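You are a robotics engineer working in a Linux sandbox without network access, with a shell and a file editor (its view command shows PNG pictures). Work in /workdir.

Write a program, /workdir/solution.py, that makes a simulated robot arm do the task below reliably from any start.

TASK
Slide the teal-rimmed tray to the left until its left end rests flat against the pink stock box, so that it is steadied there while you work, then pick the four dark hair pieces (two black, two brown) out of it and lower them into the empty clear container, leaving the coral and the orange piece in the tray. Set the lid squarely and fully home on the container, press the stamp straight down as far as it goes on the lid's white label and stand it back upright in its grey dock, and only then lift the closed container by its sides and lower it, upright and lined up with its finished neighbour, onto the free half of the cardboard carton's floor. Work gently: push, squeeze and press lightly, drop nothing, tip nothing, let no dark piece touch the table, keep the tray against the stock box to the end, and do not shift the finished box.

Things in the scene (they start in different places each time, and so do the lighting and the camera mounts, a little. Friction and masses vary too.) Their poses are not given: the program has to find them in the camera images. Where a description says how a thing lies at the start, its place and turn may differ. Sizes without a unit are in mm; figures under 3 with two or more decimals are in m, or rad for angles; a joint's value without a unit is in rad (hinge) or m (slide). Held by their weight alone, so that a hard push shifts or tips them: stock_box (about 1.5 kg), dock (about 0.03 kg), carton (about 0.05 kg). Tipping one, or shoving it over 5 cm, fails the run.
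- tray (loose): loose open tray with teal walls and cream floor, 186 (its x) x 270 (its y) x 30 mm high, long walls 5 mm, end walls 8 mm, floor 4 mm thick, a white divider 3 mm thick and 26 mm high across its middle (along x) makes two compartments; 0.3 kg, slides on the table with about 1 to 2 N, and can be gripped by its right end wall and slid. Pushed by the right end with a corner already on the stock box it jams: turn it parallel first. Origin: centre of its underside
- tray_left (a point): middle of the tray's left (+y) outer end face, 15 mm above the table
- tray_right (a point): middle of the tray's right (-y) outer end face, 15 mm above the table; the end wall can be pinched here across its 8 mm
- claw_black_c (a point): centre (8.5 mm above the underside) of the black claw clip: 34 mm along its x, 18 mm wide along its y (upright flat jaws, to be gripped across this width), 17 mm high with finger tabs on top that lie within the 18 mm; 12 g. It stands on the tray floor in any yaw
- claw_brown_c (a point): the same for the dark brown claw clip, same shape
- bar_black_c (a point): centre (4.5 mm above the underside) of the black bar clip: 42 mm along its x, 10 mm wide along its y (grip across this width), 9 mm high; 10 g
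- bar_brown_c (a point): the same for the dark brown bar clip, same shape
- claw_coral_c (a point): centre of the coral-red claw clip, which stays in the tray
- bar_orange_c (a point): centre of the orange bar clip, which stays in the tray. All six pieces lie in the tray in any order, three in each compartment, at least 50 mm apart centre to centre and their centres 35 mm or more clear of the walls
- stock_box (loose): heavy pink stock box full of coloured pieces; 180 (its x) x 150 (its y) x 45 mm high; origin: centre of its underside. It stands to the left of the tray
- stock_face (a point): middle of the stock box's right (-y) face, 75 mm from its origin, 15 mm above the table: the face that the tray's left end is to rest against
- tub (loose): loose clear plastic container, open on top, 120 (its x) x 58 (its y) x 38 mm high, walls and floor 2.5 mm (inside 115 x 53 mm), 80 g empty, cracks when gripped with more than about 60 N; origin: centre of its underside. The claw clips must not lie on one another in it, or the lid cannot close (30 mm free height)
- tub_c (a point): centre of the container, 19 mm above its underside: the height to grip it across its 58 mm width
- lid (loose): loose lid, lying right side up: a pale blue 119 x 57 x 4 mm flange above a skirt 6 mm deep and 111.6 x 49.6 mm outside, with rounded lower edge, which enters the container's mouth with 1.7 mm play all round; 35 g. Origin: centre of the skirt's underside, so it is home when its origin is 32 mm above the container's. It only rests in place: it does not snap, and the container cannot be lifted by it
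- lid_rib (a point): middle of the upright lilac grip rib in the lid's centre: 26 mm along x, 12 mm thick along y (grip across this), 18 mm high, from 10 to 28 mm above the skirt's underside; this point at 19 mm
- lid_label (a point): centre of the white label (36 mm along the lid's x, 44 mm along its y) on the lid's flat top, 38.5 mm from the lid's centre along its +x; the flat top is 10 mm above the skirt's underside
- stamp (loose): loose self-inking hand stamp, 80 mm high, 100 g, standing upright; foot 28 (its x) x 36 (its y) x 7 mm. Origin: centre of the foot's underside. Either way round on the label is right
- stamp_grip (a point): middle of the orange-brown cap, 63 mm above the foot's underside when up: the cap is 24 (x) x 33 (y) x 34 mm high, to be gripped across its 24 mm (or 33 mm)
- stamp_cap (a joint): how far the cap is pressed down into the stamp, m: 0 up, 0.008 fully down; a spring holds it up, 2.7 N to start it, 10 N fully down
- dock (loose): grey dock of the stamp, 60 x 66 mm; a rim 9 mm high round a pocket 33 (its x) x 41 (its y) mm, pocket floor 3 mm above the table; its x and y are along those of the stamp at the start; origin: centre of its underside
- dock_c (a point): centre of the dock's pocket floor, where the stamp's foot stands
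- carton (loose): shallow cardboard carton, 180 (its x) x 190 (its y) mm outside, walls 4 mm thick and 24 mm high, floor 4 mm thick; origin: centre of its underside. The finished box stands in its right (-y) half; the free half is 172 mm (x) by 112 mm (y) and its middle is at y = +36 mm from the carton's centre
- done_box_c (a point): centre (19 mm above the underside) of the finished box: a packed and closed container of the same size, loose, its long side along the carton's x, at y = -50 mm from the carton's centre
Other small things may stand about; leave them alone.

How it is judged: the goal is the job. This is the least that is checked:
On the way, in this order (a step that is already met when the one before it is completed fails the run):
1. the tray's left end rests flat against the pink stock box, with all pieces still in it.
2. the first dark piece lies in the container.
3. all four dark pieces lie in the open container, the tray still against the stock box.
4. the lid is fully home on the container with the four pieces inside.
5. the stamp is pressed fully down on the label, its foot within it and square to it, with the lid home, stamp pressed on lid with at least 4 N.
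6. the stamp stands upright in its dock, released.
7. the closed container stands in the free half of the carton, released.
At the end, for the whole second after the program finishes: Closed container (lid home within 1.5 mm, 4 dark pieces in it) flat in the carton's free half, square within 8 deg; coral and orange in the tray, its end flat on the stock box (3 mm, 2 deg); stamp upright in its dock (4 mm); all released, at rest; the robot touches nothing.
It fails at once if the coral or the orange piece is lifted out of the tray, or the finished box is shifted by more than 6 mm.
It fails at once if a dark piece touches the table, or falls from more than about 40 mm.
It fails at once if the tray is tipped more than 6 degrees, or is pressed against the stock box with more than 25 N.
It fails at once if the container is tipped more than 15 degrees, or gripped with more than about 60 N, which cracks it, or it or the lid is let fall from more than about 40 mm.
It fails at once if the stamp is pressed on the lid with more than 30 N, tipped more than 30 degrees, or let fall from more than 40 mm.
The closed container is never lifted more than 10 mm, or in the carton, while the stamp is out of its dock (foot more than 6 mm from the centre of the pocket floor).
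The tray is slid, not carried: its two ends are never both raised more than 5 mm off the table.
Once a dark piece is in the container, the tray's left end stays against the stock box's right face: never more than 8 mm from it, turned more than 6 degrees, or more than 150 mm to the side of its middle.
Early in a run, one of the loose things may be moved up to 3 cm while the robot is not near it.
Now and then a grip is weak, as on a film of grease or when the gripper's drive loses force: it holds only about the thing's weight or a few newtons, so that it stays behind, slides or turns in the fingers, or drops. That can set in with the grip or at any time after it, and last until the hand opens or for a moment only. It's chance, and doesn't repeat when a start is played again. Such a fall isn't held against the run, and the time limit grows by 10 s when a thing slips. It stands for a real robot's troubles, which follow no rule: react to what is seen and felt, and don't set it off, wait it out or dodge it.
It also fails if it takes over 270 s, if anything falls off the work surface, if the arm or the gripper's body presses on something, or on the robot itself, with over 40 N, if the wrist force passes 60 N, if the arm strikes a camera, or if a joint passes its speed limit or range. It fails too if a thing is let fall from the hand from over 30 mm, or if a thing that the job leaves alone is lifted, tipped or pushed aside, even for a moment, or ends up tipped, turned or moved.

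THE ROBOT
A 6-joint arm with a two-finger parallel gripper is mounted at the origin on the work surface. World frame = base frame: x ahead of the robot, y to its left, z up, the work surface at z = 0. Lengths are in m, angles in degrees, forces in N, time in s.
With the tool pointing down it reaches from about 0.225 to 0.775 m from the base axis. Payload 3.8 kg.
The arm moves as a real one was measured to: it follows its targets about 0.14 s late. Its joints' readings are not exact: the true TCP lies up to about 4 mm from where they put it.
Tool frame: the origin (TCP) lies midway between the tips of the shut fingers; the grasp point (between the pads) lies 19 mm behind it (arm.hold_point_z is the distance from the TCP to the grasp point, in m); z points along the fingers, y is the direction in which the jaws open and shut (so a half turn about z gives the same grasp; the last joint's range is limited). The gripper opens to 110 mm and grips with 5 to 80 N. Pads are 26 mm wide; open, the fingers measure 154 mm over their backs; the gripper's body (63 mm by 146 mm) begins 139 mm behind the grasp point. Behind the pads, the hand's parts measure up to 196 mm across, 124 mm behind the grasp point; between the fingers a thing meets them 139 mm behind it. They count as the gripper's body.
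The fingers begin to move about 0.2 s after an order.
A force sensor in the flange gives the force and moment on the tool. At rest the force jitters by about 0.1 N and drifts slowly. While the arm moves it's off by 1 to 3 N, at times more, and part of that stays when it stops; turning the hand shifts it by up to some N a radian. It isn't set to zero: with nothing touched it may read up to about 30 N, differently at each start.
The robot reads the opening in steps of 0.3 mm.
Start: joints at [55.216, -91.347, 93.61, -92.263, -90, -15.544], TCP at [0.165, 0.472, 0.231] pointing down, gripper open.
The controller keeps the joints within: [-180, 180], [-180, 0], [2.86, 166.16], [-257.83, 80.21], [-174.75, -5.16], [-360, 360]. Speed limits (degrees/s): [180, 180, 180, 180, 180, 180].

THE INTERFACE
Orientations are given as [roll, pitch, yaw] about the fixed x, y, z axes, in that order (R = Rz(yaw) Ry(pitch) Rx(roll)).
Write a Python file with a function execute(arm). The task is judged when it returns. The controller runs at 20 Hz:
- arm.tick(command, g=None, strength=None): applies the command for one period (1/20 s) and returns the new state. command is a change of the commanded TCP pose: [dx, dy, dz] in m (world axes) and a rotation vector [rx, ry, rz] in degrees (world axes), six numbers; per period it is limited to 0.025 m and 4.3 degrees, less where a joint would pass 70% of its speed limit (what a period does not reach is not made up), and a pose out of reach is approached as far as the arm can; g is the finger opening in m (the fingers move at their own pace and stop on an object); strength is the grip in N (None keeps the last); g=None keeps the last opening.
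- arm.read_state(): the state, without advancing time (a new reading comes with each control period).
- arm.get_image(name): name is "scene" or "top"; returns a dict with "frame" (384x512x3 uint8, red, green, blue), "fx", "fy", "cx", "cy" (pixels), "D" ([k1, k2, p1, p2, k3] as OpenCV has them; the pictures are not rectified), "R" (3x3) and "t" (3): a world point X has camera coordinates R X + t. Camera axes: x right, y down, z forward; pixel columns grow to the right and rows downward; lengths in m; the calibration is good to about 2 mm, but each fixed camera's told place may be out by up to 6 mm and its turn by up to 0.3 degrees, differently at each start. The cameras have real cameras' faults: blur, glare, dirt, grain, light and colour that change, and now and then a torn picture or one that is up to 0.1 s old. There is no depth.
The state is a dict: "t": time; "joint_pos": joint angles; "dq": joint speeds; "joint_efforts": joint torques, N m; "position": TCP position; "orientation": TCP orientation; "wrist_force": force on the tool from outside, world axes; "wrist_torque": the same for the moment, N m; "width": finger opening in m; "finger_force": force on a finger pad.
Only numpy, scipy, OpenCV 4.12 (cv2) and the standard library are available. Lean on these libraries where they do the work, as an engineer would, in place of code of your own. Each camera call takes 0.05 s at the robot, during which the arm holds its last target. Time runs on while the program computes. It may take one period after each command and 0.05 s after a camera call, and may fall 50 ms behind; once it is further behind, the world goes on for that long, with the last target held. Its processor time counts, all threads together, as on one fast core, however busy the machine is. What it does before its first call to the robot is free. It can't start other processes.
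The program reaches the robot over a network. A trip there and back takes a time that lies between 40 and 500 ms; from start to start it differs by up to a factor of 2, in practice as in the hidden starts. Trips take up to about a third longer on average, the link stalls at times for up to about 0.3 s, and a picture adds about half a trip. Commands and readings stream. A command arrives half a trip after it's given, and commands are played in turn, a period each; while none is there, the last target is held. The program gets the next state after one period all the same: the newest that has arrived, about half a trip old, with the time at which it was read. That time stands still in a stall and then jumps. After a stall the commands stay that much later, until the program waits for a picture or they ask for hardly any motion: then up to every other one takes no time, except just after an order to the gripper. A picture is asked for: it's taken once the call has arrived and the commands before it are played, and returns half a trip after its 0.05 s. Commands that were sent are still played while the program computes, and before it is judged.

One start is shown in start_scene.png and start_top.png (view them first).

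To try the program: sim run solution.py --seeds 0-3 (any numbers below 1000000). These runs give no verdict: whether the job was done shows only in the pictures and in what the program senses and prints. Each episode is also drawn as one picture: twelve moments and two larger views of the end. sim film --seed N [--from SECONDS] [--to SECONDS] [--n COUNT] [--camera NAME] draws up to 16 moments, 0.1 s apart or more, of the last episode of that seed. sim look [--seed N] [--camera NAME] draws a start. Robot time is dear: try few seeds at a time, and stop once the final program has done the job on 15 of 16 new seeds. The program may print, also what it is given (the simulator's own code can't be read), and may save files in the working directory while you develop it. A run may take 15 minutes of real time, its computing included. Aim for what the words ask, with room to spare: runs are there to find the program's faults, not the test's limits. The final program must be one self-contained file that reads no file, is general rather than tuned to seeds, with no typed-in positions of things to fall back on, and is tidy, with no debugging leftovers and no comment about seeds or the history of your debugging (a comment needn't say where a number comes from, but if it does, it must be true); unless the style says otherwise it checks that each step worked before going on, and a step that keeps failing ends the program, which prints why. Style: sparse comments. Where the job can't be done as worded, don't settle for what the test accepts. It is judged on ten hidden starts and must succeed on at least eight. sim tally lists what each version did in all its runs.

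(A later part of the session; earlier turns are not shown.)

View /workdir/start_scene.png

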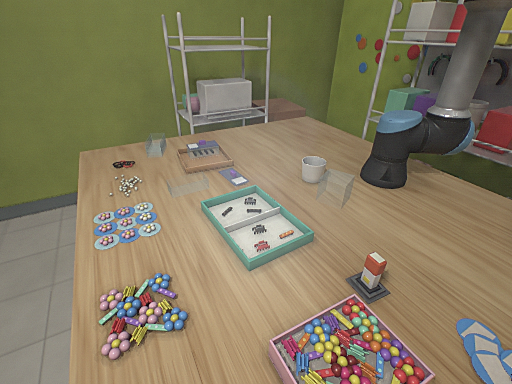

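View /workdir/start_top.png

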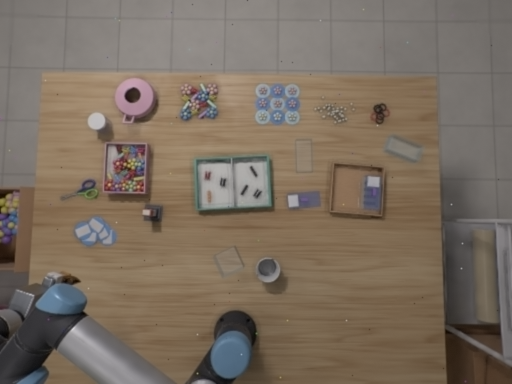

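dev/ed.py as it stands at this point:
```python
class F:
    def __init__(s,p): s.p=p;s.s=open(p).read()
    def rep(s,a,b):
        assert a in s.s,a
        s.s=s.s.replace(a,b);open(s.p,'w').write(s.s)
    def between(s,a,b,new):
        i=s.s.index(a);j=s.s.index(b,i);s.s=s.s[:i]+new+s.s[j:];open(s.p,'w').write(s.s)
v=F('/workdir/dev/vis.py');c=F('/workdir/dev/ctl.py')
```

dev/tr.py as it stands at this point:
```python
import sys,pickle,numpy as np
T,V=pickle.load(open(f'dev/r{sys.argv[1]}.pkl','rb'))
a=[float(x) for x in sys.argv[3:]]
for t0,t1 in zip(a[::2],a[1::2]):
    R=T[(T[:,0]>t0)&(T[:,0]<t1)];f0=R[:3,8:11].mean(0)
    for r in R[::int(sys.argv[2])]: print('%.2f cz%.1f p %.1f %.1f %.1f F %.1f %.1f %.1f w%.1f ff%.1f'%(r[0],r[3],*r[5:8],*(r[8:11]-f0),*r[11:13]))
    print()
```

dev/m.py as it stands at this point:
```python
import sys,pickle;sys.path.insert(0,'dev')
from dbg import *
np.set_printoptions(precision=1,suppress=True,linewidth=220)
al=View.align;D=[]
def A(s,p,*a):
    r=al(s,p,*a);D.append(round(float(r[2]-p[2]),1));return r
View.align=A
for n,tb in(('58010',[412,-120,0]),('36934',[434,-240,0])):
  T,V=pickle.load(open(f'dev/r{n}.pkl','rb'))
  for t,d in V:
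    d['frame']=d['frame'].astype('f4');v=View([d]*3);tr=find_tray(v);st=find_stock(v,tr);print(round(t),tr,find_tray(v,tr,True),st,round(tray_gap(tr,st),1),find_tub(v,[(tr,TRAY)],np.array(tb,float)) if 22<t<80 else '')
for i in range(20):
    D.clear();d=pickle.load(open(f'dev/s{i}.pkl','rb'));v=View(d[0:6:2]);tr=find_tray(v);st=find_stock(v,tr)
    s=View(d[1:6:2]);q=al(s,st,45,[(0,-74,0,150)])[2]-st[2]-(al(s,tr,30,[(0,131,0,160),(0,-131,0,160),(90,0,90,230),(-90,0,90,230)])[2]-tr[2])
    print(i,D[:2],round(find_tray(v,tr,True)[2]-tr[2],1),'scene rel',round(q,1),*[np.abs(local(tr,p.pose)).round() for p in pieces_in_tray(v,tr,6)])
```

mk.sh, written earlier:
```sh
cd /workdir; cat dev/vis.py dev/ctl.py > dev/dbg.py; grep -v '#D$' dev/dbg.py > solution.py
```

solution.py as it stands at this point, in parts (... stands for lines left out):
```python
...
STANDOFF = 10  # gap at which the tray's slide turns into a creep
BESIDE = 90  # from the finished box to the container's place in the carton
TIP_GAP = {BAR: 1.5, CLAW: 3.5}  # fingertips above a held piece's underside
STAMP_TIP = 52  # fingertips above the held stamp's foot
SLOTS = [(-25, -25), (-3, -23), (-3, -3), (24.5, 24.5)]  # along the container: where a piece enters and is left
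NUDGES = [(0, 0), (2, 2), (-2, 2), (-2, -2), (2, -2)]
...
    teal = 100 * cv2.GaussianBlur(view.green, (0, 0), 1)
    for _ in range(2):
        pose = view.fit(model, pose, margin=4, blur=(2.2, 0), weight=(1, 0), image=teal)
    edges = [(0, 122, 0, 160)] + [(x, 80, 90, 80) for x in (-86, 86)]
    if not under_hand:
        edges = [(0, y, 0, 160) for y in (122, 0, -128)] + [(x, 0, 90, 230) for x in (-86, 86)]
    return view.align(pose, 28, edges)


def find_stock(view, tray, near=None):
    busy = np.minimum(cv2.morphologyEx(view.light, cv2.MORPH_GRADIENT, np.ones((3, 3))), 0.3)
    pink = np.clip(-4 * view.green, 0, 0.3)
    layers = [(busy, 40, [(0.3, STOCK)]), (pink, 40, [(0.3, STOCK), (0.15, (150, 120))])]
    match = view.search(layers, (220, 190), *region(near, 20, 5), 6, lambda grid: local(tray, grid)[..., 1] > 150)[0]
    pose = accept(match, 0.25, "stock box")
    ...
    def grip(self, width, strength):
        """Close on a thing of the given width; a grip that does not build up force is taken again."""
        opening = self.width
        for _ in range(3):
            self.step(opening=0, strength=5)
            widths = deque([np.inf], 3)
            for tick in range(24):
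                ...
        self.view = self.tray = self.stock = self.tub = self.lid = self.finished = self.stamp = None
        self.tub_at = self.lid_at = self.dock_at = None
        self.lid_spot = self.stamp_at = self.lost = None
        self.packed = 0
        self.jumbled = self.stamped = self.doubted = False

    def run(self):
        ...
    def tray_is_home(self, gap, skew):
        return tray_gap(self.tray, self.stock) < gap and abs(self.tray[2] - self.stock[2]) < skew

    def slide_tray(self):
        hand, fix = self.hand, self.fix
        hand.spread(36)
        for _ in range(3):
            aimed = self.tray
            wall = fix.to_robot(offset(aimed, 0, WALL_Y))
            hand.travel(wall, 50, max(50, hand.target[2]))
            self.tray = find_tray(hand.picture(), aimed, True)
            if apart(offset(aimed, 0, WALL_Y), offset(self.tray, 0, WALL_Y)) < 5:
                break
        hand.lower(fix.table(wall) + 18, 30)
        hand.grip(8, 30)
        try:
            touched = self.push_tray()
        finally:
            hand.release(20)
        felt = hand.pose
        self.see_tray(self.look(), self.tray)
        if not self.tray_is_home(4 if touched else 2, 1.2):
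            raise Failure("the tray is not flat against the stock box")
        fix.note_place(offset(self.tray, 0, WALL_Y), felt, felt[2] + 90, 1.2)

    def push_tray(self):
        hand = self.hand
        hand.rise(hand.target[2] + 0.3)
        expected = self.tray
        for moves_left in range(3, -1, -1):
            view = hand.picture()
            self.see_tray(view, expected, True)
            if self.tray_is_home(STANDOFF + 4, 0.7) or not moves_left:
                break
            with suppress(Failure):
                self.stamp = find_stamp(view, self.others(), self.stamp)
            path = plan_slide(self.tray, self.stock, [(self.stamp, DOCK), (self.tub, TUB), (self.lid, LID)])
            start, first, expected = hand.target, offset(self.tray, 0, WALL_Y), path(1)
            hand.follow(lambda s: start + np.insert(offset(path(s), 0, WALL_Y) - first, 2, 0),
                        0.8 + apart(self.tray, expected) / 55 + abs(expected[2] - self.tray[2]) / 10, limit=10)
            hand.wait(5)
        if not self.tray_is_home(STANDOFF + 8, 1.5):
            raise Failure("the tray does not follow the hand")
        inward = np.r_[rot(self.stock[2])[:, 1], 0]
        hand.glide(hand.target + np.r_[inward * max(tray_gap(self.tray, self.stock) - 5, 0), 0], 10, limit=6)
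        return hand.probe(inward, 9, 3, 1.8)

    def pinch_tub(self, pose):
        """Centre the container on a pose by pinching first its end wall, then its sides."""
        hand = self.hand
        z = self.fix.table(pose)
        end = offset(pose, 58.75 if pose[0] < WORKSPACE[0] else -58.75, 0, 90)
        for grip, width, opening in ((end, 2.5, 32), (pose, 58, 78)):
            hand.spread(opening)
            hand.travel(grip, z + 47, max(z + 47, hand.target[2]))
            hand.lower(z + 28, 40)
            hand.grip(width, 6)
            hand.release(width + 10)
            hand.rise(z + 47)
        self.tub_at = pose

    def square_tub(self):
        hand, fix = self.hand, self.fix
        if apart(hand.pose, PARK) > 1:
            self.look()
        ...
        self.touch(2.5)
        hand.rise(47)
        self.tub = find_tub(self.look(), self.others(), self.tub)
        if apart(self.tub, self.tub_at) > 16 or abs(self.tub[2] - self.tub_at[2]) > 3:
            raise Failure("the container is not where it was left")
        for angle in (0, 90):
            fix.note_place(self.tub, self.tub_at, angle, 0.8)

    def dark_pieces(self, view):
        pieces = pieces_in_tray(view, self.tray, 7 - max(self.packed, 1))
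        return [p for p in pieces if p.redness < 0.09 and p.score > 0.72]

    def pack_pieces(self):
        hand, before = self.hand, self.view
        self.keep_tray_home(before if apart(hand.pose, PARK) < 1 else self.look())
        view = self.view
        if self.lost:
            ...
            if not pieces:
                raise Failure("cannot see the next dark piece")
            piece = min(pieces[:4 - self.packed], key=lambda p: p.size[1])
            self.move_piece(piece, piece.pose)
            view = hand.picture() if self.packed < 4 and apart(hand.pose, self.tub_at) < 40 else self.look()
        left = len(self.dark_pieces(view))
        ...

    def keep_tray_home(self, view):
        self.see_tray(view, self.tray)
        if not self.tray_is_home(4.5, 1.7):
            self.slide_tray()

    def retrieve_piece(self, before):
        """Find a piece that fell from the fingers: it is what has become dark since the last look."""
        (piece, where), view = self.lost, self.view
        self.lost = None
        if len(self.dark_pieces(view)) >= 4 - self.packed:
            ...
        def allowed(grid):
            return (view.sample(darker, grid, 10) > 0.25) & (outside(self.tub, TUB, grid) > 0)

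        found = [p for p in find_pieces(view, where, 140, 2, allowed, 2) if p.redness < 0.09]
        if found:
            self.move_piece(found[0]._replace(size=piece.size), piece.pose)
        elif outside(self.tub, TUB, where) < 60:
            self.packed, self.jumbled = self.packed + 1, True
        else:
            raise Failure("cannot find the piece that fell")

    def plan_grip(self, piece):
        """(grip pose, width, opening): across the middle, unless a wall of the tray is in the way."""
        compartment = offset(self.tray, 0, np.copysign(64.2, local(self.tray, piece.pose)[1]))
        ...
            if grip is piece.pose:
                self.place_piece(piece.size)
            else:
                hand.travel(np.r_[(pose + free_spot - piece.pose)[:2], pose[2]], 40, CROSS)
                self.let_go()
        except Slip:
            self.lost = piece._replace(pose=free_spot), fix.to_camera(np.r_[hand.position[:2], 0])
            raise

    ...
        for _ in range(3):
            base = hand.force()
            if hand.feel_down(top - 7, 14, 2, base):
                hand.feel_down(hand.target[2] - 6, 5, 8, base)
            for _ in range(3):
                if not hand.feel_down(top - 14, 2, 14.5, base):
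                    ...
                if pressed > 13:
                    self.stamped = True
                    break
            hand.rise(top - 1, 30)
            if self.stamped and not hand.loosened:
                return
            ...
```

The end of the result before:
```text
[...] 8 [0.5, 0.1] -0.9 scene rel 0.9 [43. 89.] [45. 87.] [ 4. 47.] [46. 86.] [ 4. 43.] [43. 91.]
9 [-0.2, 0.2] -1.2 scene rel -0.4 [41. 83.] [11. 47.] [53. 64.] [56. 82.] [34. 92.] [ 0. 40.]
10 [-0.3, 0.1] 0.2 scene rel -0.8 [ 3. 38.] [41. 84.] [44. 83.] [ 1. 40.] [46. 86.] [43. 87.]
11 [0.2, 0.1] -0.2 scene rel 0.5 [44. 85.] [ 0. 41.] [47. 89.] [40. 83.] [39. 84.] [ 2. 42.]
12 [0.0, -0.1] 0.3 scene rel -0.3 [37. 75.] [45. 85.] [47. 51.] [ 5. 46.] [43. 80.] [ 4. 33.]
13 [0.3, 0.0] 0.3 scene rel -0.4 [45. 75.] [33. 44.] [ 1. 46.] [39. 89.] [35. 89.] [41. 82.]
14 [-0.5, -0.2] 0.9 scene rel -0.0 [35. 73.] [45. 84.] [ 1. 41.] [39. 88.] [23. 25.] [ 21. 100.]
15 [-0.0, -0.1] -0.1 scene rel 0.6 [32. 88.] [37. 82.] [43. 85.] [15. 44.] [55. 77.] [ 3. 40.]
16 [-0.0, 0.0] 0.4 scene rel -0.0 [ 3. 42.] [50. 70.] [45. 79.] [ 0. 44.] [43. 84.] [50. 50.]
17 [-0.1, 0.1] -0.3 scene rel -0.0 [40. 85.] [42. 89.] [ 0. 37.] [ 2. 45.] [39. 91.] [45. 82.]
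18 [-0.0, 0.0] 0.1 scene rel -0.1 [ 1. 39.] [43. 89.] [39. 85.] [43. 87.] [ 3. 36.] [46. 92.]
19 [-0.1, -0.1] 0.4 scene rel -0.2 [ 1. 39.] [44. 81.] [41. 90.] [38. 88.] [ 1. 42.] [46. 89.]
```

```bash
cd /workdir/dev; python3 - <<'E'
from ed import *
v.between("    edges = [(0, 122, 0, 160)]","\n\n\ndef find_stock",'''    if under_hand:
        return pose
    return view.align(pose, 28, [(0, y, 0, 160) for y in (122, 0, -128)] + [(x, 0, 90, 230) for x in (-86, 86)])''')
c.between("    def slide_tray","    def pinch_tub",'''    def slide_tray(self):
        hand, fix = self.hand, self.fix
        hand.spread(36)
        for _ in range(3):
            wall = fix.to_robot(offset(self.tray, 0, WALL_Y, -self.twist))
            hand.travel(wall, 50, max(50, hand.target[2]))
            seen = find_tray(hand.picture(), self.tray, True)
            log("hover", seen - self.tray)  #D
            if apart(seen, self.tray) < 6 and abs(seen[2] - self.tray[2]) < 3:
                break
            self.tray = seen
        hand.lower(fix.table(wall) + 18, 30)
        hand.grip(8, 30)
        try:
            self.push_tray()
        finally:
            hand.release(20)
        felt = hand.pose
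        self.see_tray(self.look(), self.tray)
        self.twist = np.clip(wrap(self.tray[2] - felt[2], 180), -1.5, 1.5)
        log("twist", self.twist)  #D
        if not self.tray_is_home(3.5, 0.9):
            raise Failure("the tray is not flat against the stock box")
        fix.note_place(offset(self.tray, 0, WALL_Y), felt, felt[2] + 90, 1.2)
        log("fix", fix.at(felt)[0])  #D

    def push_tray(self):
        hand = self.hand
        hand.rise(hand.target[2] + 0.3)
        expected = self.tray
        for moves_left in range(3, -1, -1):
            view = hand.picture()
            VIEWS.append((hand.state["t"], view))  #D
            self.see_tray(view, expected, True)
            # Half hidden, the tray's yaw is better known from the hand than from the picture.
            yaw = wrap(hand.pose[2] + self.twist, 180)
            if hand.loosened or abs(self.tray[2] - yaw) > 3.5:
                raise Failure("the tray does not follow the hand")
            self.tray[2] = yaw
            if self.tray_is_home(STANDOFF + 5, 0.4) or not moves_left:
                break
            with suppress(Failure):
                self.stamp = find_stamp(view, self.others(), self.stamp)
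            path = plan_slide(self.tray, self.stock, [(self.stamp, DOCK), (self.tub, TUB), (self.lid, LID)])
            start, first, expected = hand.target, offset(self.tray, 0, WALL_Y), path(1)
            hand.follow(lambda s: start + np.insert(offset(path(s), 0, WALL_Y) - first, 2, 0),
                        0.8 + apart(self.tray, expected) / 55 + abs(expected[2] - yaw) / 10, limit=10)
            hand.wait(5)
        inward = np.r_[rot(self.stock[2])[:, 1], 0]
        gap = max(tray_gap(self.tray, self.stock), 0)
        hand.glide(hand.target + np.r_[inward * max(gap - 4, 0), 0], 10, limit=6)
        if hand.probe(inward, min(gap, 4) + 3.5, 3, 2.2):
            log("tray touched")  #D
            hand.probe(inward, 1.2, 3, 3)

''')
c.rep("        self.packed = 0\n","        self.packed = 0\n        self.twist = 0.0  # the gripped tray's yaw in the picture, less the hand's\n")
c.rep("self.tray_is_home(4.5, 1.7)","self.tray_is_home(4.2, 1.3)")
c.rep("abs(self.tub[2] - self.tub_at[2]) > 3:","abs(self.tub[2] - self.tub_at[2]) > 6:")
c.rep("self.tub_at, angle, 0.8)","self.tub_at, angle, 1.3)")
c.between("            for _ in range(3):\n                if not hand.feel_down(top - 14","            hand.rise(top - 1, 30)",'''            self.stamped = hand.feel_down(top - 14, 2, 14.5, base)
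            if self.stamped:
                hand.step(np.r_[-0.15 * UP, 0])
                hand.wait(10)
            log("stamp press", hand.target[2] - top, hand.forces[-1] - base)  #D
''')
c.rep("hand.feel_down(hand.target[2] - 6, 5, 8, base)","hand.glide(hand.target - np.r_[5 * UP, 0], 12)")
c.rep("hand.rise(top - 1, 30)","hand.rise(top - 0.3, 30)")
c.between("    def dark_pieces","    def pack_pieces",'''    def dark_pieces(self, view):
        self.pieces = [p for p in pieces_in_tray(view, self.tray, 7 - max(self.packed, 1))
                       if p.score > 0.72 or p.redness > RED]
        log("pieces", [(p.size[1], round(p.score, 2), round(float(p.redness), 2)) for p in self.pieces])  #D
        return [p for p in self.pieces if p.redness < RED]

''')
c.rep("p.redness < 0.09","p.redness < RED")
v.rep("STAMP_TIP =","RED = 0.095  # redness that parts the dark pieces from the coral and the orange one\nSTAMP_TIP =")
c.rep("        self.packed = 0\n","        self.pieces, self.packed = [], 0\n")
c.between("    def plan_grip","        hand, fix = self.hand, self.fix\n        grip, width",'''    def wall_distance(self, points):
        return -np.minimum(*(outside(offset(self.tray, 0, y), (176, 125.5), points) for y in (-64.25, 64.25)))

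    def neighbours(self, piece):
        return [p for p in self.pieces if apart(p.pose, piece.pose) > 10]

    def plan_grip(self, piece):
        """(grip pose, width, opening): across the middle, unless something is in the fingers' way."""
        length, width = piece.size
        grips = [(piece.pose, width, width + 12), (piece.pose, width, width + 8)]
        grips += [(offset(piece.pose, x), width, width + 8) for x in (6, -6, 12, -12, 17, -17)]
        grips += [(offset(piece.pose, 0, y, 90), length, length + 8) for y in (0, 6, -6, 11, -11)]
        compartment = offset(self.tray, 0, np.copysign(64.25, local(self.tray, piece.pose)[1]))

        def room(grip):
            pose, _, opening = grip
            if outside(self.tray, TRAY, piece.pose) < 0:
                gaps = [-outside(compartment, (176, 125.5), corners((26, opening + 31), pose)).max()]
            else:
                gaps = [clearance(pose, (26, opening + 40), *box) for box in ((self.tray, TRAY), (self.tub, TUB))]
            return min(2, *gaps, *(clearance(pose, (26, opening + 18), *p[:2]) + 3 for p in self.neighbours(piece)))

        return max(grips, key=room)

    def free_spot(self, piece):
        spots = View.grid(self.tray, TRAY, 4).reshape(-1, 2)
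        room = np.min([self.wall_distance(spots) - 6] + [outside(*p[:2], spots) for p in self.neighbours(piece)], 0)
        return spots[np.argmax(np.minimum(room, 34) - 0.02 * np.linalg.norm(spots - piece.pose[:2], axis=1))]

    def move_piece(self, piece):
        """Into the container or, if it can only be gripped awkwardly, to a free spot in the tray."""
''')
c.rep("self.move_piece(piece, piece.pose)","self.move_piece(piece)")
c.rep("self.move_piece(found[0]._replace(size=piece.size), piece.pose)","self.move_piece(found[0]._replace(size=size))")
c.rep("(piece, where), view = self.lost","(size, where), view = self.lost")
c.rep("piece._replace(pose=free_spot), fix","piece.size, fix")
c.rep("hand.travel(np.r_[(pose + free_spot - piece.pose)[:2], pose[2]], 40, CROSS)","log('regrasp', grip - piece.pose)  #D\n                hand.travel(pose + np.r_[self.free_spot(piece) - piece.pose[:2], 0], 30 if hand.loosened else 15, CROSS)")
E
cd ..; sh dev/mk.sh; sim run dev/dbg.py --seeds 2-5 > dev/log1; cat dev/log1
```

```text
seed 2: ran (100.35 s, 6.01 s of it while the program computed)
  peaks (forces smoothed over 0.04 s; joint_speed as a share of its limit): {'wrist_N': 4.33, 'joint_speed': 0.57}
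  printed:
    0.0 == survey
    0.6 seen [560.1 112.7  -5.2] [547.6 373.3  -3.7] [ 446.4 -138.8    7.7] [ 484.  -395.3    4.6] [ 626.  -128.9    8.4] [366.6 298.    2.1] [0.7, 0.48, 0.93, 0.84, 0.82, 0.85]
    0.6 == slide_tray
    7.3 hover [ 0.6 -1.3  0.5]
    10.1 grip 8 30 5.7 30.0
    10.7 tray [560.5 110.4  -4.8] [ 0.4 -2.3  0.4] [547.6 373.3  -3.8] gap 51.46
    13.9 tray [532.8 154.8  -3.8] [-0.3  1.  -0.1] [547.6 373.6  -3.7] gap 9.33
    21.6 tray [533.3 169.3  -3.6] [ 0.5 14.5  0.2] [547.9 382.   -3.5] gap 3.17
    21.6 twist 0.18
    21.6 fix [-0.  -0.4  0. ]
    21.6 == square_tub
    21.6 tub [ 635.7 -101.2    8.2]
    26.4 grip 2.5 6 1.68 6.0
    31.2 grip 58 6 56.95 6.0
    37.2 touch [ 635.7 -101.6 -261.8] 1.21 expected 0.0 5.04
    41.1 tub [644.4 -99.9   9. ] [-8.7 -1.8 -0.9]
    41.1 == pack_pieces
    41.1 tray [533.  169.5  -3.6] [-0.3  0.2  0. ] [547.9 382.   -3.5] gap 2.97
    41.1 pieces [(10, 0.97, 0.01), (18, 0.95, 0.02), (18, 0.89, 0.19), (18, 0.87, 0.01), (18, 0.67, 0.2)]
    47.1 touch [ 475.4   89.3 -302.1] 0.37 expected 1.29 0.84
    48.3 grip 10 8 8.04 8.0
    55.0 set down False -0.34
    56.8 pieces [(18, 0.95, 0.02), (18, 0.9, 0.16), (18, 0.86, 0.02), (18, 0.7, 0.23)]
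    60.1 pieces [(18, 0.95, 0.01), (18, 0.89, 0.18), (18, 0.87, 0.01), (18, 0.68, 0.21)]
    64.9 touch [ 524.9  214.8 -323.7] 0.89 expected 0.33 0.47
    66.0 grip 18 8 15.75 7.99
    74.3 set down False -0.23
    76.1 pieces [(18, 0.9, 0.16), (18, 0.86, 0.02), (18, 0.71, 0.25)]
    79.5 pieces [(18, 0.89, 0.18), (18, 0.87, 0.01), (18, 0.67, 0.2)]
    84.0 grip 18 8 15.75 8.0
    91.2 set down False -0.17
    93.1 pieces [(18, 0.9, 0.16), (18, 0.7, 0.22)]
    96.4 pieces [(18, 0.89, 0.2), (18, 0.67, 0.22)]
    96.4 failure
    pack_pieces: cannot see the next dark piece
    96.4 == pack_pieces
    96.4 tray [533.1 169.3  -3.6] [ 0.1 -0.3  0. ] [547.9 382.   -3.5] gap 3.23
    96.4 pieces [(18, 0.89, 0.2), (18, 0.66, 0.23)]
    96.4 failure
    pack_pieces: cannot see the next dark piece
    96.4 == pack_pieces
    96.4 tray [533.1 169.2  -3.6] [ 0.  -0.1 -0. ] [547.9 382.   -3.5] gap 3.3
    96.4 pieces [(18, 0.89, 0.2), (18, 0.66, 0.23)]
    96.4 failure
    pack_pieces: cannot see the next dark piece
    96.4 == pack_pieces
    96.4 tray [533.1 169.3  -3.6] [-0.   0.1 -0. ] [547.9 382.   -3.5] gap 3.28
    96.4 pieces [(18, 0.89, 0.2), (18, 0.66, 0.23)]
    96.4 failure
    pack_pieces: cannot see the next dark piece
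    96.4 == pack_pieces
    96.4 tray [533.1 169.3  -3.6] [-0. -0.  0.] [547.9 382.   -3.5] gap 3.2
    96.4 pieces [(18, 0.89, 0.2), (18, 0.66, 0.23)]
    96.4 failure
    pack_pieces: cannot see the next dark piece
    96.4 == pack_pieces
    96.4 tray [533.1 169.2  -3.6] [ 0. -0. -0.] [547.9 382.   -3.5] gap 3.27
    96.4 pieces [(18, 0.89, 0.2), (18, 0.66, 0.23)]
    96.4 failure
    pack_pieces: cannot see the next dark piece
    Stopped: pack_pieces keeps failing.
    96.4 id 68737
seed 3: ran (197.92 s, 5.05 s of it while the program computed)
  peaks (forces smoothed over 0.04 s; joint_speed as a share of its limit): {'wrist_N': 16.65, 'joint_speed': 0.44}
  printed:
    0.0 == survey
    0.5 seen [616.6  21.4  -4.1] [564.3 392.2   1.1] [ 623.6 -206.9   -3.4] [ 437.9 -468.3    5. ] [ 414.2 -251.3    5.2] [424.8 272.1 -17.8] [0.75, 0.45, 0.92, 0.85, 0.79, 0.79]
    0.5 == slide_tray
    7.6 hover [ 1.2 -0.8  1. ]
    10.3 grip 8 30 5.7 30.0
    10.9 tray [617.8  15.2  -2.8] [ 1.3 -6.2  1.3] [545.4 393.2   0.8] gap 169.32
    16.5 tray [594.4 178.1   0.5] [-4.2  4.1 -0.3] [545.4 393.5   0.9] gap 6.14
    18.3 tray touched
    22.8 tray [595.7 180.7   1.3] [1.3 2.7 0.5] [545.4 393.5   1.1] gap 3.72
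    22.8 twist 0.5
    22.8 failure
    slide_tray: the tray is not flat against the stock box
    22.8 == slide_tray
    26.3 hover [0.6 1.4 0.3]
    29.0 grip 8 30 5.7 30.0
    29.6 tray [594.1 178.3   0.6] [-1.6 -2.4 -0.7] [545.4 393.7   1.1] gap 6.32
    31.4 tray touched
    35.9 tray [595.  181.1   1.3] [ 0.9  2.8 -0.1] [545.4 393.6   1.2] gap 3.5
    35.9 twist 0.44
    35.9 fix [-0.1  4.   0. ]
    35.9 == square_tub
    35.9 tub [ 414.2 -251.3    5.2]
    40.9 grip 2.5 6 1.68 6.0
    45.5 grip 58 6 56.95 6.0
    51.4 touch [ 414.1 -247.4 -444.8] 0.6 expected 0.0 5.07
    54.7 tub [ 413.4 -251.3    5.4] [ 0.7  4.  -0.2]
    54.7 == pack_pieces
    54.7 tray [594.9 180.9   1.3] [-0.1 -0.2  0. ] [545.2 393.7   1.2] gap 3.81
    54.7 pieces [(18, 0.97, 0.02), (10, 0.95, 0.01), (18, 0.93, 0.16), (18, 0.82, 0.03), (18, 0.8, 0.13), (10, 0.78, 0.03)]
    61.1 touch [ 643.3  123.3 -433.3] 1.41 expected 0.67 1.37
    62.1 grip 10 8 8.04 8.0
    69.8 set down False -0.19
    71.6 pieces [(18, 0.97, 0.02), (18, 0.93, 0.15), (18, 0.82, 0.03), (18, 0.79, 0.14), (10, 0.78, 0.03)]
    77.5 touch [ 639.6  280.5 -297.6] 1.48 expected 1.7 0.45
    78.5 grip 10 8 8.04 8.0
    88.6 set down False -0.44
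    90.5 pieces [(18, 0.97, 0.02), (18, 0.93, 0.15), (18, 0.82, 0.03), (18, 0.79, 0.14)]
    95.4 grip 18 8 16.08 8.0
    103.1 set down False 0.04
    104.9 pieces [(18, 0.93, 0.15), (18, 0.82, 0.03), (18, 0.79, 0.14)]
    109.8 grip 18 8 16.08 8.0
    117.8 set down False 0.2
    122.1 pieces [(18, 0.93, 0.15), (18, 0.8, 0.15)]
    122.1 == close_lid
    122.1 lid [ 623.6 -206.9   -3.5]
    127.5 touch [ 624.3 -202.8 -273.5] 1.3 expected 1.05 0.5
    128.6 grip 26 6 24.46 6.0
    133.2 grip 12 15 10.38 15.0
    140.5 lid down 0 0 -0.29
    142.1 lid proud -0.25
    145.2 lid seen [2.9 1.1] 0.98
    145.2 == stamp_label
    145.2 stamp [424.8 272.1 -19.4]
    149.6 grip 33 8 32.16 8.0
    154.5 grip 24 25 22.45 24.97
    161.8 stamp contact -0.27
    165.7 stamp press -8.6 [-0.8  1.8 10.3]
    173.4 dock 0 0 -0.47
    177.0 stamp [424.1 273.  -18. ] [ -0.    0.  179.6] {'tray': 0.79, 'stock box': 0.5, 'lid': 0.91, 'finished box': 0.85, 'container': 0.82, 'stamp in its dock': 0.74, 'stamp standing upright': 0.96}
    177.0 == stow_container
    182.1 grip 58 18 56.95 17.97
    184.2 label [4. 6. 0.] [0. 0. 0.]
    191.5 stowed 0.34
    196.2 final [ 0.6 90.6] -0.33 [0.  0.1 0. ]
    196.2 tray [594.9 181.    1.2] [ 0.1  0.1 -0. ] [545.4 393.6   1.2] gap 3.65
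    Done.
    196.2 id 46553
seed 4: ran (187.97 s, 4.75 s of it while the program computed)
  peaks (forces smoothed over 0.04 s; joint_speed as a share of its limit): {'wrist_N': 16.02, 'joint_speed': 0.56}
  printed:
    0.0 == survey
    0.6 seen [621.  134.   -3.7] [531.1 384.9  -3.9] [459.1 -91.2 210.1] [ 375.7 -355.     4. ] [ 605.3 -238.1   -0.7] [353.4 288.3  20.4] [0.74, 0.47, 0.94, 0.77, 0.81, 0.85]
    0.6 == slide_tray
    7.8 hover [-0.1 -1.9  0.6]
    10.6 grip 8 30 5.7 30.0
    11.2 tray [620.8 132.2  -3.1] [-0.2 -1.8  0.5] [523.2 401.   -4.1] gap 51.08
    15.7 tray [508.8 183.9  -4. ] [1.4 2.3 0.2] [523.9 401.7  -4.2] gap 8.38
    18.9 tray touched
    23.1 tray [507.9 193.7  -4.2] [-1.   9.8 -0.1] [523.  401.9  -4.1] gap -1.24
    23.1 twist -0.12
    23.1 fix [-0.  -0.7  0. ]
    23.1 == square_tub
    23.1 tub [ 605.6 -238.2   -0.7]
    28.2 grip 2.5 6 1.68 6.0
    32.7 grip 58 6 56.95 6.0
    38.6 touch [ 605.6 -238.9 -450.7] 1.33 expected 0.0 5.07
    42.7 tub [ 601.5 -237.8   -0.9] [ 4.1 -1.   0.2]
    42.7 == pack_pieces
    42.7 tray [507.7 193.8  -4.2] [-0.2  0.1  0.1] [522.8 401.9  -4.1] gap -1.29
    42.7 pieces [(18, 0.95, 0.01), (18, 0.95, 0.02), (18, 0.94, 0.18), (10, 0.94, 0.01), (10, 0.9, 0.27), (10, 0.87, 0.02)]
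    50.6 touch [ 552.1  120.4 -293. ] 0.84 expected 1.38 1.16
    51.8 grip 10 8 8.04 8.0
    59.0 set down False -0.31
    60.9 pieces [(18, 0.96, 0.02), (18, 0.94, 0.02), (18, 0.92, 0.17), (10, 0.89, 0.24), (10, 0.88, 0.02)]
    66.2 touch [ 466.   251.3 -314.9] 0.81 expected 0.79 0.43
    67.3 grip 10 8 8.04 8.0
    76.9 set down False -0.26
    78.8 pieces [(18, 0.95, 0.02), (18, 0.94, 0.02), (18, 0.92, 0.17), (10, 0.9, 0.24)]
    83.2 grip 18 8 16.08 8.0
    90.7 set down False -0.11
    92.6 pieces [(18, 0.94, 0.02), (18, 0.92, 0.17), (10, 0.9, 0.24)]
    96.8 grip 18 8 16.08 8.0
    104.0 set down False 0.37
    108.9 pieces [(18, 0.94, 0.18), (10, 0.89, 0.27)]
    108.9 == close_lid
    108.9 lid [459.1 -91.1 210.4]
    113.6 touch [ 462.9  -92.1 -239.6] 0.61 expected 1.24 0.42
    114.7 grip 26 6 24.46 6.0
    119.4 grip 12 15 10.38 15.0
    128.5 lid down 0 0 0.04
    130.2 lid proud -0.2
    134.0 lid seen [-1.8  2.1] -0.34
    134.0 == stamp_label
    134.0 stamp [353.7 288.3  20.1]
    138.1 grip 33 8 32.5 7.99
    142.8 grip 24 25 22.45 24.99
    150.5 stamp contact -0.34
    154.2 stamp press -8.54 [-2.   0.2 10.3]
    162.2 dock 0 0 -0.39
    165.8 stamp [353.7 288.2  20.1] [-0.2 -0.9  1. ] {'tray': 0.78, 'stock box': 0.52, 'lid': 0.91, 'finished box': 0.77, 'container': 0.81, 'stamp in its dock': 0.86, 'stamp standing upright': 0.85}
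    165.8 == stow_container
    171.4 grip 58 18 56.95 18.0
    173.7 label [4. 0. 0.] [0. 0. 0.]
    181.9 stowed -0.24
    186.1 final [ 1.  91.1] 0.25 [-0.1 -0.1  0. ]
    186.1 tray [507.9 194.1  -4.3] [ 0.2  0.3 -0.1] [523.  401.9  -4.1] gap -1.58
    Done.
    186.1 id 47389
seed 5: ran (180.02 s, 5.04 s of it while the program computed)
  peaks (forces smoothed over 0.04 s; joint_speed as a share of its limit): {'wrist_N': 17.89, 'joint_speed': 0.57}
  printed:
    0.0 == survey
    0.7 seen [631.6 119.6  -5.6] [529.3 388.2  -2.3] [ 578.3 -255.3   -2.2] [ 378.  -383.1    5.4] [443.4 -85.8  -7.7] [327.3 299.2  -1.2] [0.75, 0.5, 0.94, 0.84, 0.85, 0.76]
    0.7 == slide_tray
    8.0 hover [-0.9 -0.3 -0.4]
    10.7 grip 8 30 5.7 30.0
    11.5 tray [630.9 118.3  -5.9] [-0.7 -1.2 -0.3] [529.3 388.3  -2.3] gap 55.88
    16.3 tray [522.4 170.1  -2.6] [ 2.   1.6 -0.3] [530.1 389.   -2.4] gap 9.04
    18.8 tray touched
    23.2 tray [522.  178.1  -2. ] [-0.5  8.   0.3] [529.6 389.1  -2.4] gap 1.12
    23.2 twist 0.28
    23.2 fix [-0.  -0.5  0. ]
    23.2 == square_tub
    23.2 tub [ 462.8 -100.4   -8.5]
    28.2 grip 2.5 6 1.68 6.0
    32.7 grip 58 6 56.95 6.0
    39.1 touch [ 462.8 -100.8 -278.5] 0.5 expected 0.0 5.02
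    42.5 tub [463.9 -99.6  -8.4] [-1.1 -1.2 -0.1]
    42.5 == pack_pieces
    42.5 tray [521.9 178.   -2. ] [-0. -0. -0.] [529.6 389.   -2.3] gap 1.1
    42.5 pieces [(10, 0.98, 0.03), (10, 0.95, 0.03), (18, 0.92, 0.21), (18, 0.92, 0.04), (10, 0.88, 0.26), (18, 0.87, 0.04)]
    47.7 touch [ 467.7  100.2 -240.7] 0.55 expected 0.59 0.69
    48.9 grip 10 8 8.04 8.0
    55.6 set down False -0.23
    57.7 pieces [(10, 0.95, 0.03), (18, 0.92, 0.19), (18, 0.92, 0.04), (18, 0.89, 0.04), (10, 0.88, 0.25)]
    61.9 grip 10 8 8.38 8.0
    70.6 set down False -0.54
    72.7 pieces [(18, 0.92, 0.19), (18, 0.92, 0.04), (18, 0.89, 0.04), (10, 0.88, 0.25)]
    77.6 touch [ 566.5  266.1 -208.8] 1.17 expected 0.68 0.54
    78.8 grip 18 8 16.08 8.0
    86.3 set down False -0.26
    88.2 pieces [(18, 0.92, 0.19), (18, 0.89, 0.04), (10, 0.88, 0.24)]
    92.1 grip 18 8 16.08 7.99
    99.0 set down False 0.05
    103.2 pieces [(18, 0.92, 0.21), (10, 0.88, 0.26)]
    103.2 == close_lid
    103.2 lid [ 578.3 -255.4   -2.1]
    108.5 touch [ 577.4 -256.2 -272.1] 1.19 expected 0.65 0.56
    109.6 grip 26 6 24.46 6.0
    114.3 grip 12 15 10.38 15.0
    121.7 lid down 0 0 -0.57
    123.3 lid proud -0.44
    126.3 lid seen [-2.7  1.8] -0.55
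    126.3 == stamp_label
    126.3 stamp [327.8 297.1  -0.1]
    130.6 grip 33 8 32.5 7.98
    135.6 grip 24 25 22.45 25.0
    142.6 stamp contact -0.61
    146.2 stamp press -8.79 [-1.9  0.7 10.5]
    153.7 dock 0 0 -0.6
    157.5 stamp [327.8 297.1  -0.1] [ 0.7  0.2 -0.4] {'tray': 0.8, 'stock box': 0.57, 'lid': 0.89, 'finished box': 0.84, 'container': 0.88, 'stamp in its dock': 0.78, 'stamp standing upright': 0.91}
    157.5 == stow_container
    163.0 grip 58 18 56.95 17.99
    165.4 label [16. 10.  0.] [-6. -8.  0.]
    173.5 stowed 0.17
    177.9 final [ 0.6 92.7] -0.41 [0.  0.1 0.1]
    177.9 tray [522.  177.9  -2. ] [ 0.1 -0.2  0.1] [529.6 389.   -2.4] gap 1.28
    Done.
    177.9 id 50883
seed 2 drawn, picture: /workdir/pics/film_28_2.png
seed 3 drawn, picture: /workdir/pics/film_28_3.png
seed 4 drawn, picture: /workdir/pics/film_28_4.png
seed 5 drawn, picture: /workdir/pics/film_28_5.png
4 run
```

View /workdir/pics/film_28_3.png

```bash
cd /workdir; python3 dev/tr.py 68737 3 13.5 18; python3 dev/tr.py 46553 2 164.6 166;  cat > dev/m.py <<'E'
import sys,pickle;sys.path.insert(0,'dev')
from dbg import *
A=[]
for n,k in(('68737',0),('68737',3),('68737',-1),('46553',3),('47389',3),('50883',3)):
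    T,V=pickle.load(open(f'dev/r{n}.pkl','rb'));d=V[k][1];d['frame']=d['frame'].astype('f4');v=View([d]*3);tr=find_tray(v);st=find_stock(v,tr)
    g=v.grid(offset(tr,0,70),(240,470),.5)[::-1,::-1];o=np.clip(v.sample(v.rgb,g,30),0,255)
    o[(np.abs(outside(tr,TRAY,g))<.25)&(np.abs(local(tr,g)[...,0])>40)]=255;A.append(o.astype('u1')[...,::-1])
cv2.imwrite('dev/a.png',np.vstack([np.hstack(A[k:k+2]) for k in range(0,6,2)]))
E
python3 dev/m.py
```

View /workdir/dev/a.png

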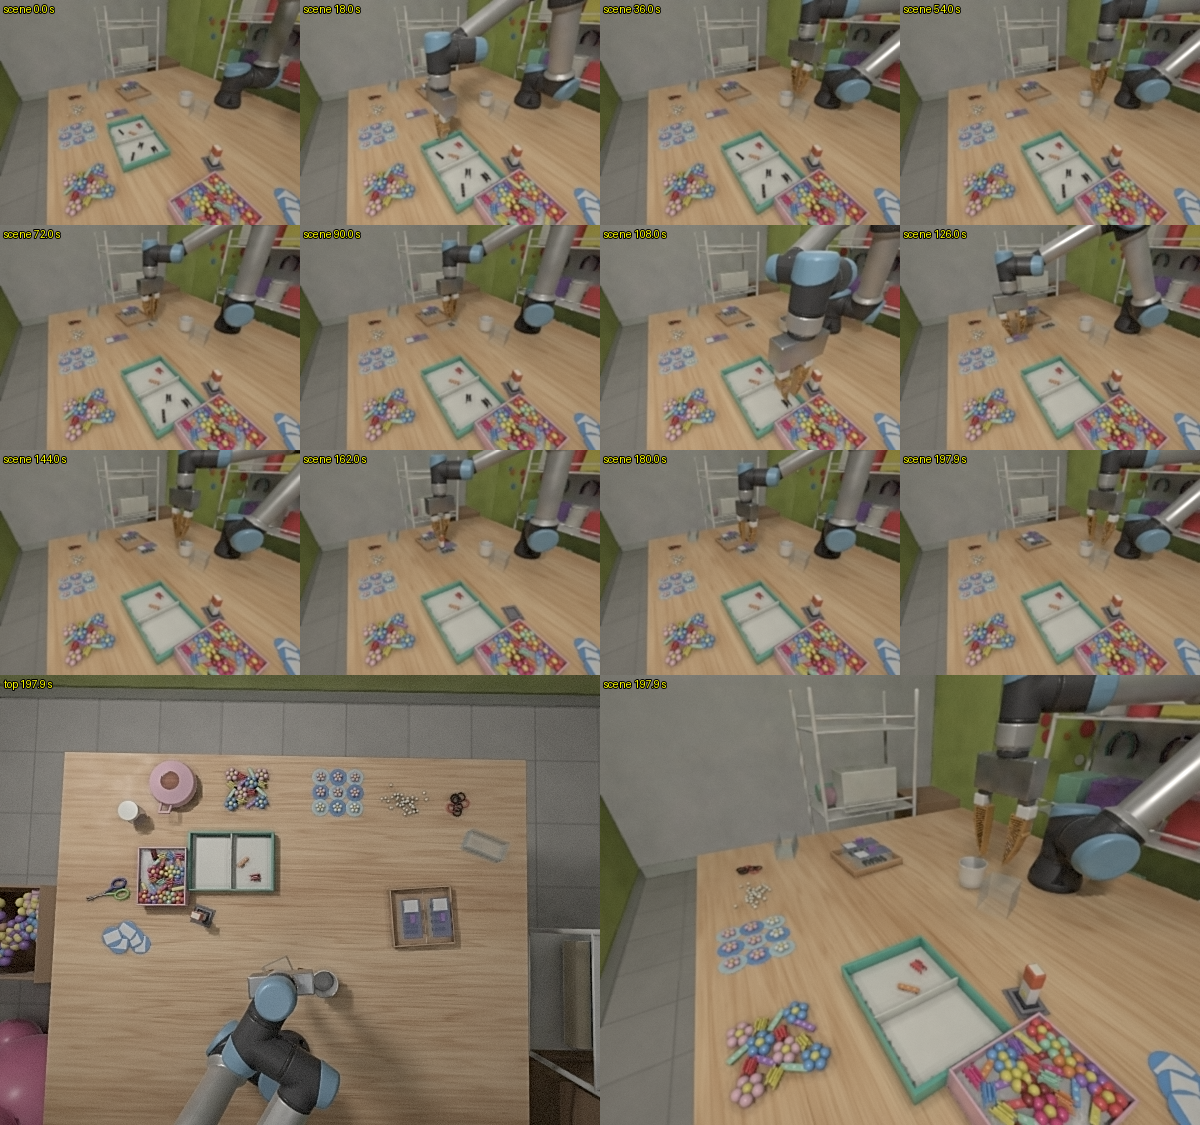

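```text
13.86 cz18.3 p 524.0 25.3 18.2 F -0.1 -0.1 -0.0 w5.7 ff30.0
14.36 cz18.3 p 524.0 25.3 18.2 F -0.2 -0.0 0.4 w5.7 ff30.0
14.51 cz18.3 p 524.0 25.5 18.2 F -0.2 0.1 -0.2 w5.7 ff30.0
14.66 cz18.3 p 524.0 26.2 18.2 F 0.2 0.7 0.2 w5.7 ff30.0
14.80 cz18.3 p 524.1 27.4 18.1 F -0.6 0.2 -0.4 w5.7 ff30.0
14.96 cz18.3 p 524.1 28.7 18.1 F -1.2 -1.4 -0.1 w5.7 ff30.0
15.11 cz18.3 p 524.2 29.6 18.2 F -1.0 -2.2 -0.3 w5.7 ff30.0
15.26 cz18.3 p 524.3 30.1 18.2 F -1.0 -2.4 -0.0 w5.7 ff30.0
15.41 cz18.3 p 524.3 30.3 18.2 F -0.6 -2.7 0.2 w5.7 ff30.0
15.56 cz18.3 p 524.3 30.7 18.2 F -1.2 -2.6 0.2 w5.7 ff30.0
15.71 cz18.3 p 524.3 31.2 18.2 F -0.6 -2.7 0.1 w5.7 ff30.0
15.86 cz18.3 p 524.4 31.6 18.2 F -1.0 -2.4 0.2 w5.7 ff30.0
16.01 cz18.3 p 524.4 32.0 18.2 F -0.8 -2.6 0.4 w5.7 ff30.0
16.16 cz18.3 p 524.4 32.5 18.2 F -1.0 -2.3 0.4 w5.7 ff30.0
16.31 cz18.3 p 524.5 32.9 18.2 F -0.7 -2.6 0.5 w5.7 ff30.0
16.46 cz18.3 p 524.5 33.4 18.2 F -0.9 -2.4 -0.2 w5.7 ff30.0
16.60 cz18.3 p 524.5 33.8 18.2 F -0.7 -2.7 0.2 w5.7 ff30.0
16.76 cz18.3 p 524.5 34.3 18.2 F -0.8 -3.0 -0.1 w5.7 ff30.0
16.79 cz18.3 p 524.5 34.4 18.2 F -0.4 -3.0 -0.2 w5.7 ff30.0
17.06 cz18.3 p 524.6 34.9 18.2 F -0.4 -3.3 -0.1 w5.7 ff30.0
17.21 cz18.3 p 524.6 35.4 18.2 F -0.9 -2.7 -0.3 w5.7 ff30.0
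17.36 cz18.3 p 524.6 35.9 18.2 F -1.0 -2.7 0.2 w5.7 ff30.0
17.51 cz18.3 p 524.7 36.4 18.2 F -0.5 -2.9 -0.4 w5.7 ff30.0
17.66 cz18.3 p 524.7 36.8 18.2 F -0.6 -3.0 -0.4 w5.7 ff30.0
17.80 cz18.3 p 524.7 37.3 18.2 F -0.6 -3.1 -0.1 w5.7 ff30.0
17.96 cz18.3 p 524.7 37.6 18.2 F -0.8 -2.9 -0.4 w5.7 ff30.0

164.65 cz85.5 p 452.8 -244.0 86.6 F 0.2 -0.1 -1.3 w22.4 ff25.0
164.75 cz85.3 p 452.9 -244.0 86.5 F -0.2 -0.0 1.2 w22.4 ff25.0
164.86 cz85.1 p 453.0 -244.1 86.4 F -0.7 1.1 3.2 w22.4 ff25.0
164.96 cz86.2 p 453.0 -244.1 86.3 F -1.0 1.4 5.2 w22.4 ff25.0
165.04 cz86.2 p 453.0 -244.1 86.4 F -0.6 1.2 3.3 w22.4 ff25.0
165.04 cz86.2 p 453.0 -244.1 86.4 F -0.6 1.2 3.3 w22.4 ff25.0
165.23 cz86.2 p 452.9 -244.0 86.9 F 0.7 -0.2 -1.5 w22.4 ff25.0
165.23 cz86.2 p 452.9 -244.0 86.9 F 0.7 -0.2 -1.5 w22.4 ff25.0
165.46 cz86.2 p 452.9 -244.0 86.9 F 0.5 0.1 -1.5 w22.4 ff25.0
165.56 cz86.2 p 452.9 -244.0 86.9 F 0.5 -0.2 -2.0 w22.4 ff25.0
165.66 cz86.2 p 452.9 -244.0 86.9 F 0.9 -0.2 -1.6 w22.4 ff25.0
165.75 cz86.5 p 452.9 -244.0 86.9 F 0.5 -0.2 -1.5 w22.4 ff25.0
165.85 cz88.3 p 452.9 -244.0 86.9 F 0.8 -0.0 -1.5 w22.4 ff25.0
165.95 cz91.1 p 452.8 -244.0 87.1 F 0.6 -0.1 -2.5 w22.4 ff25.0
```

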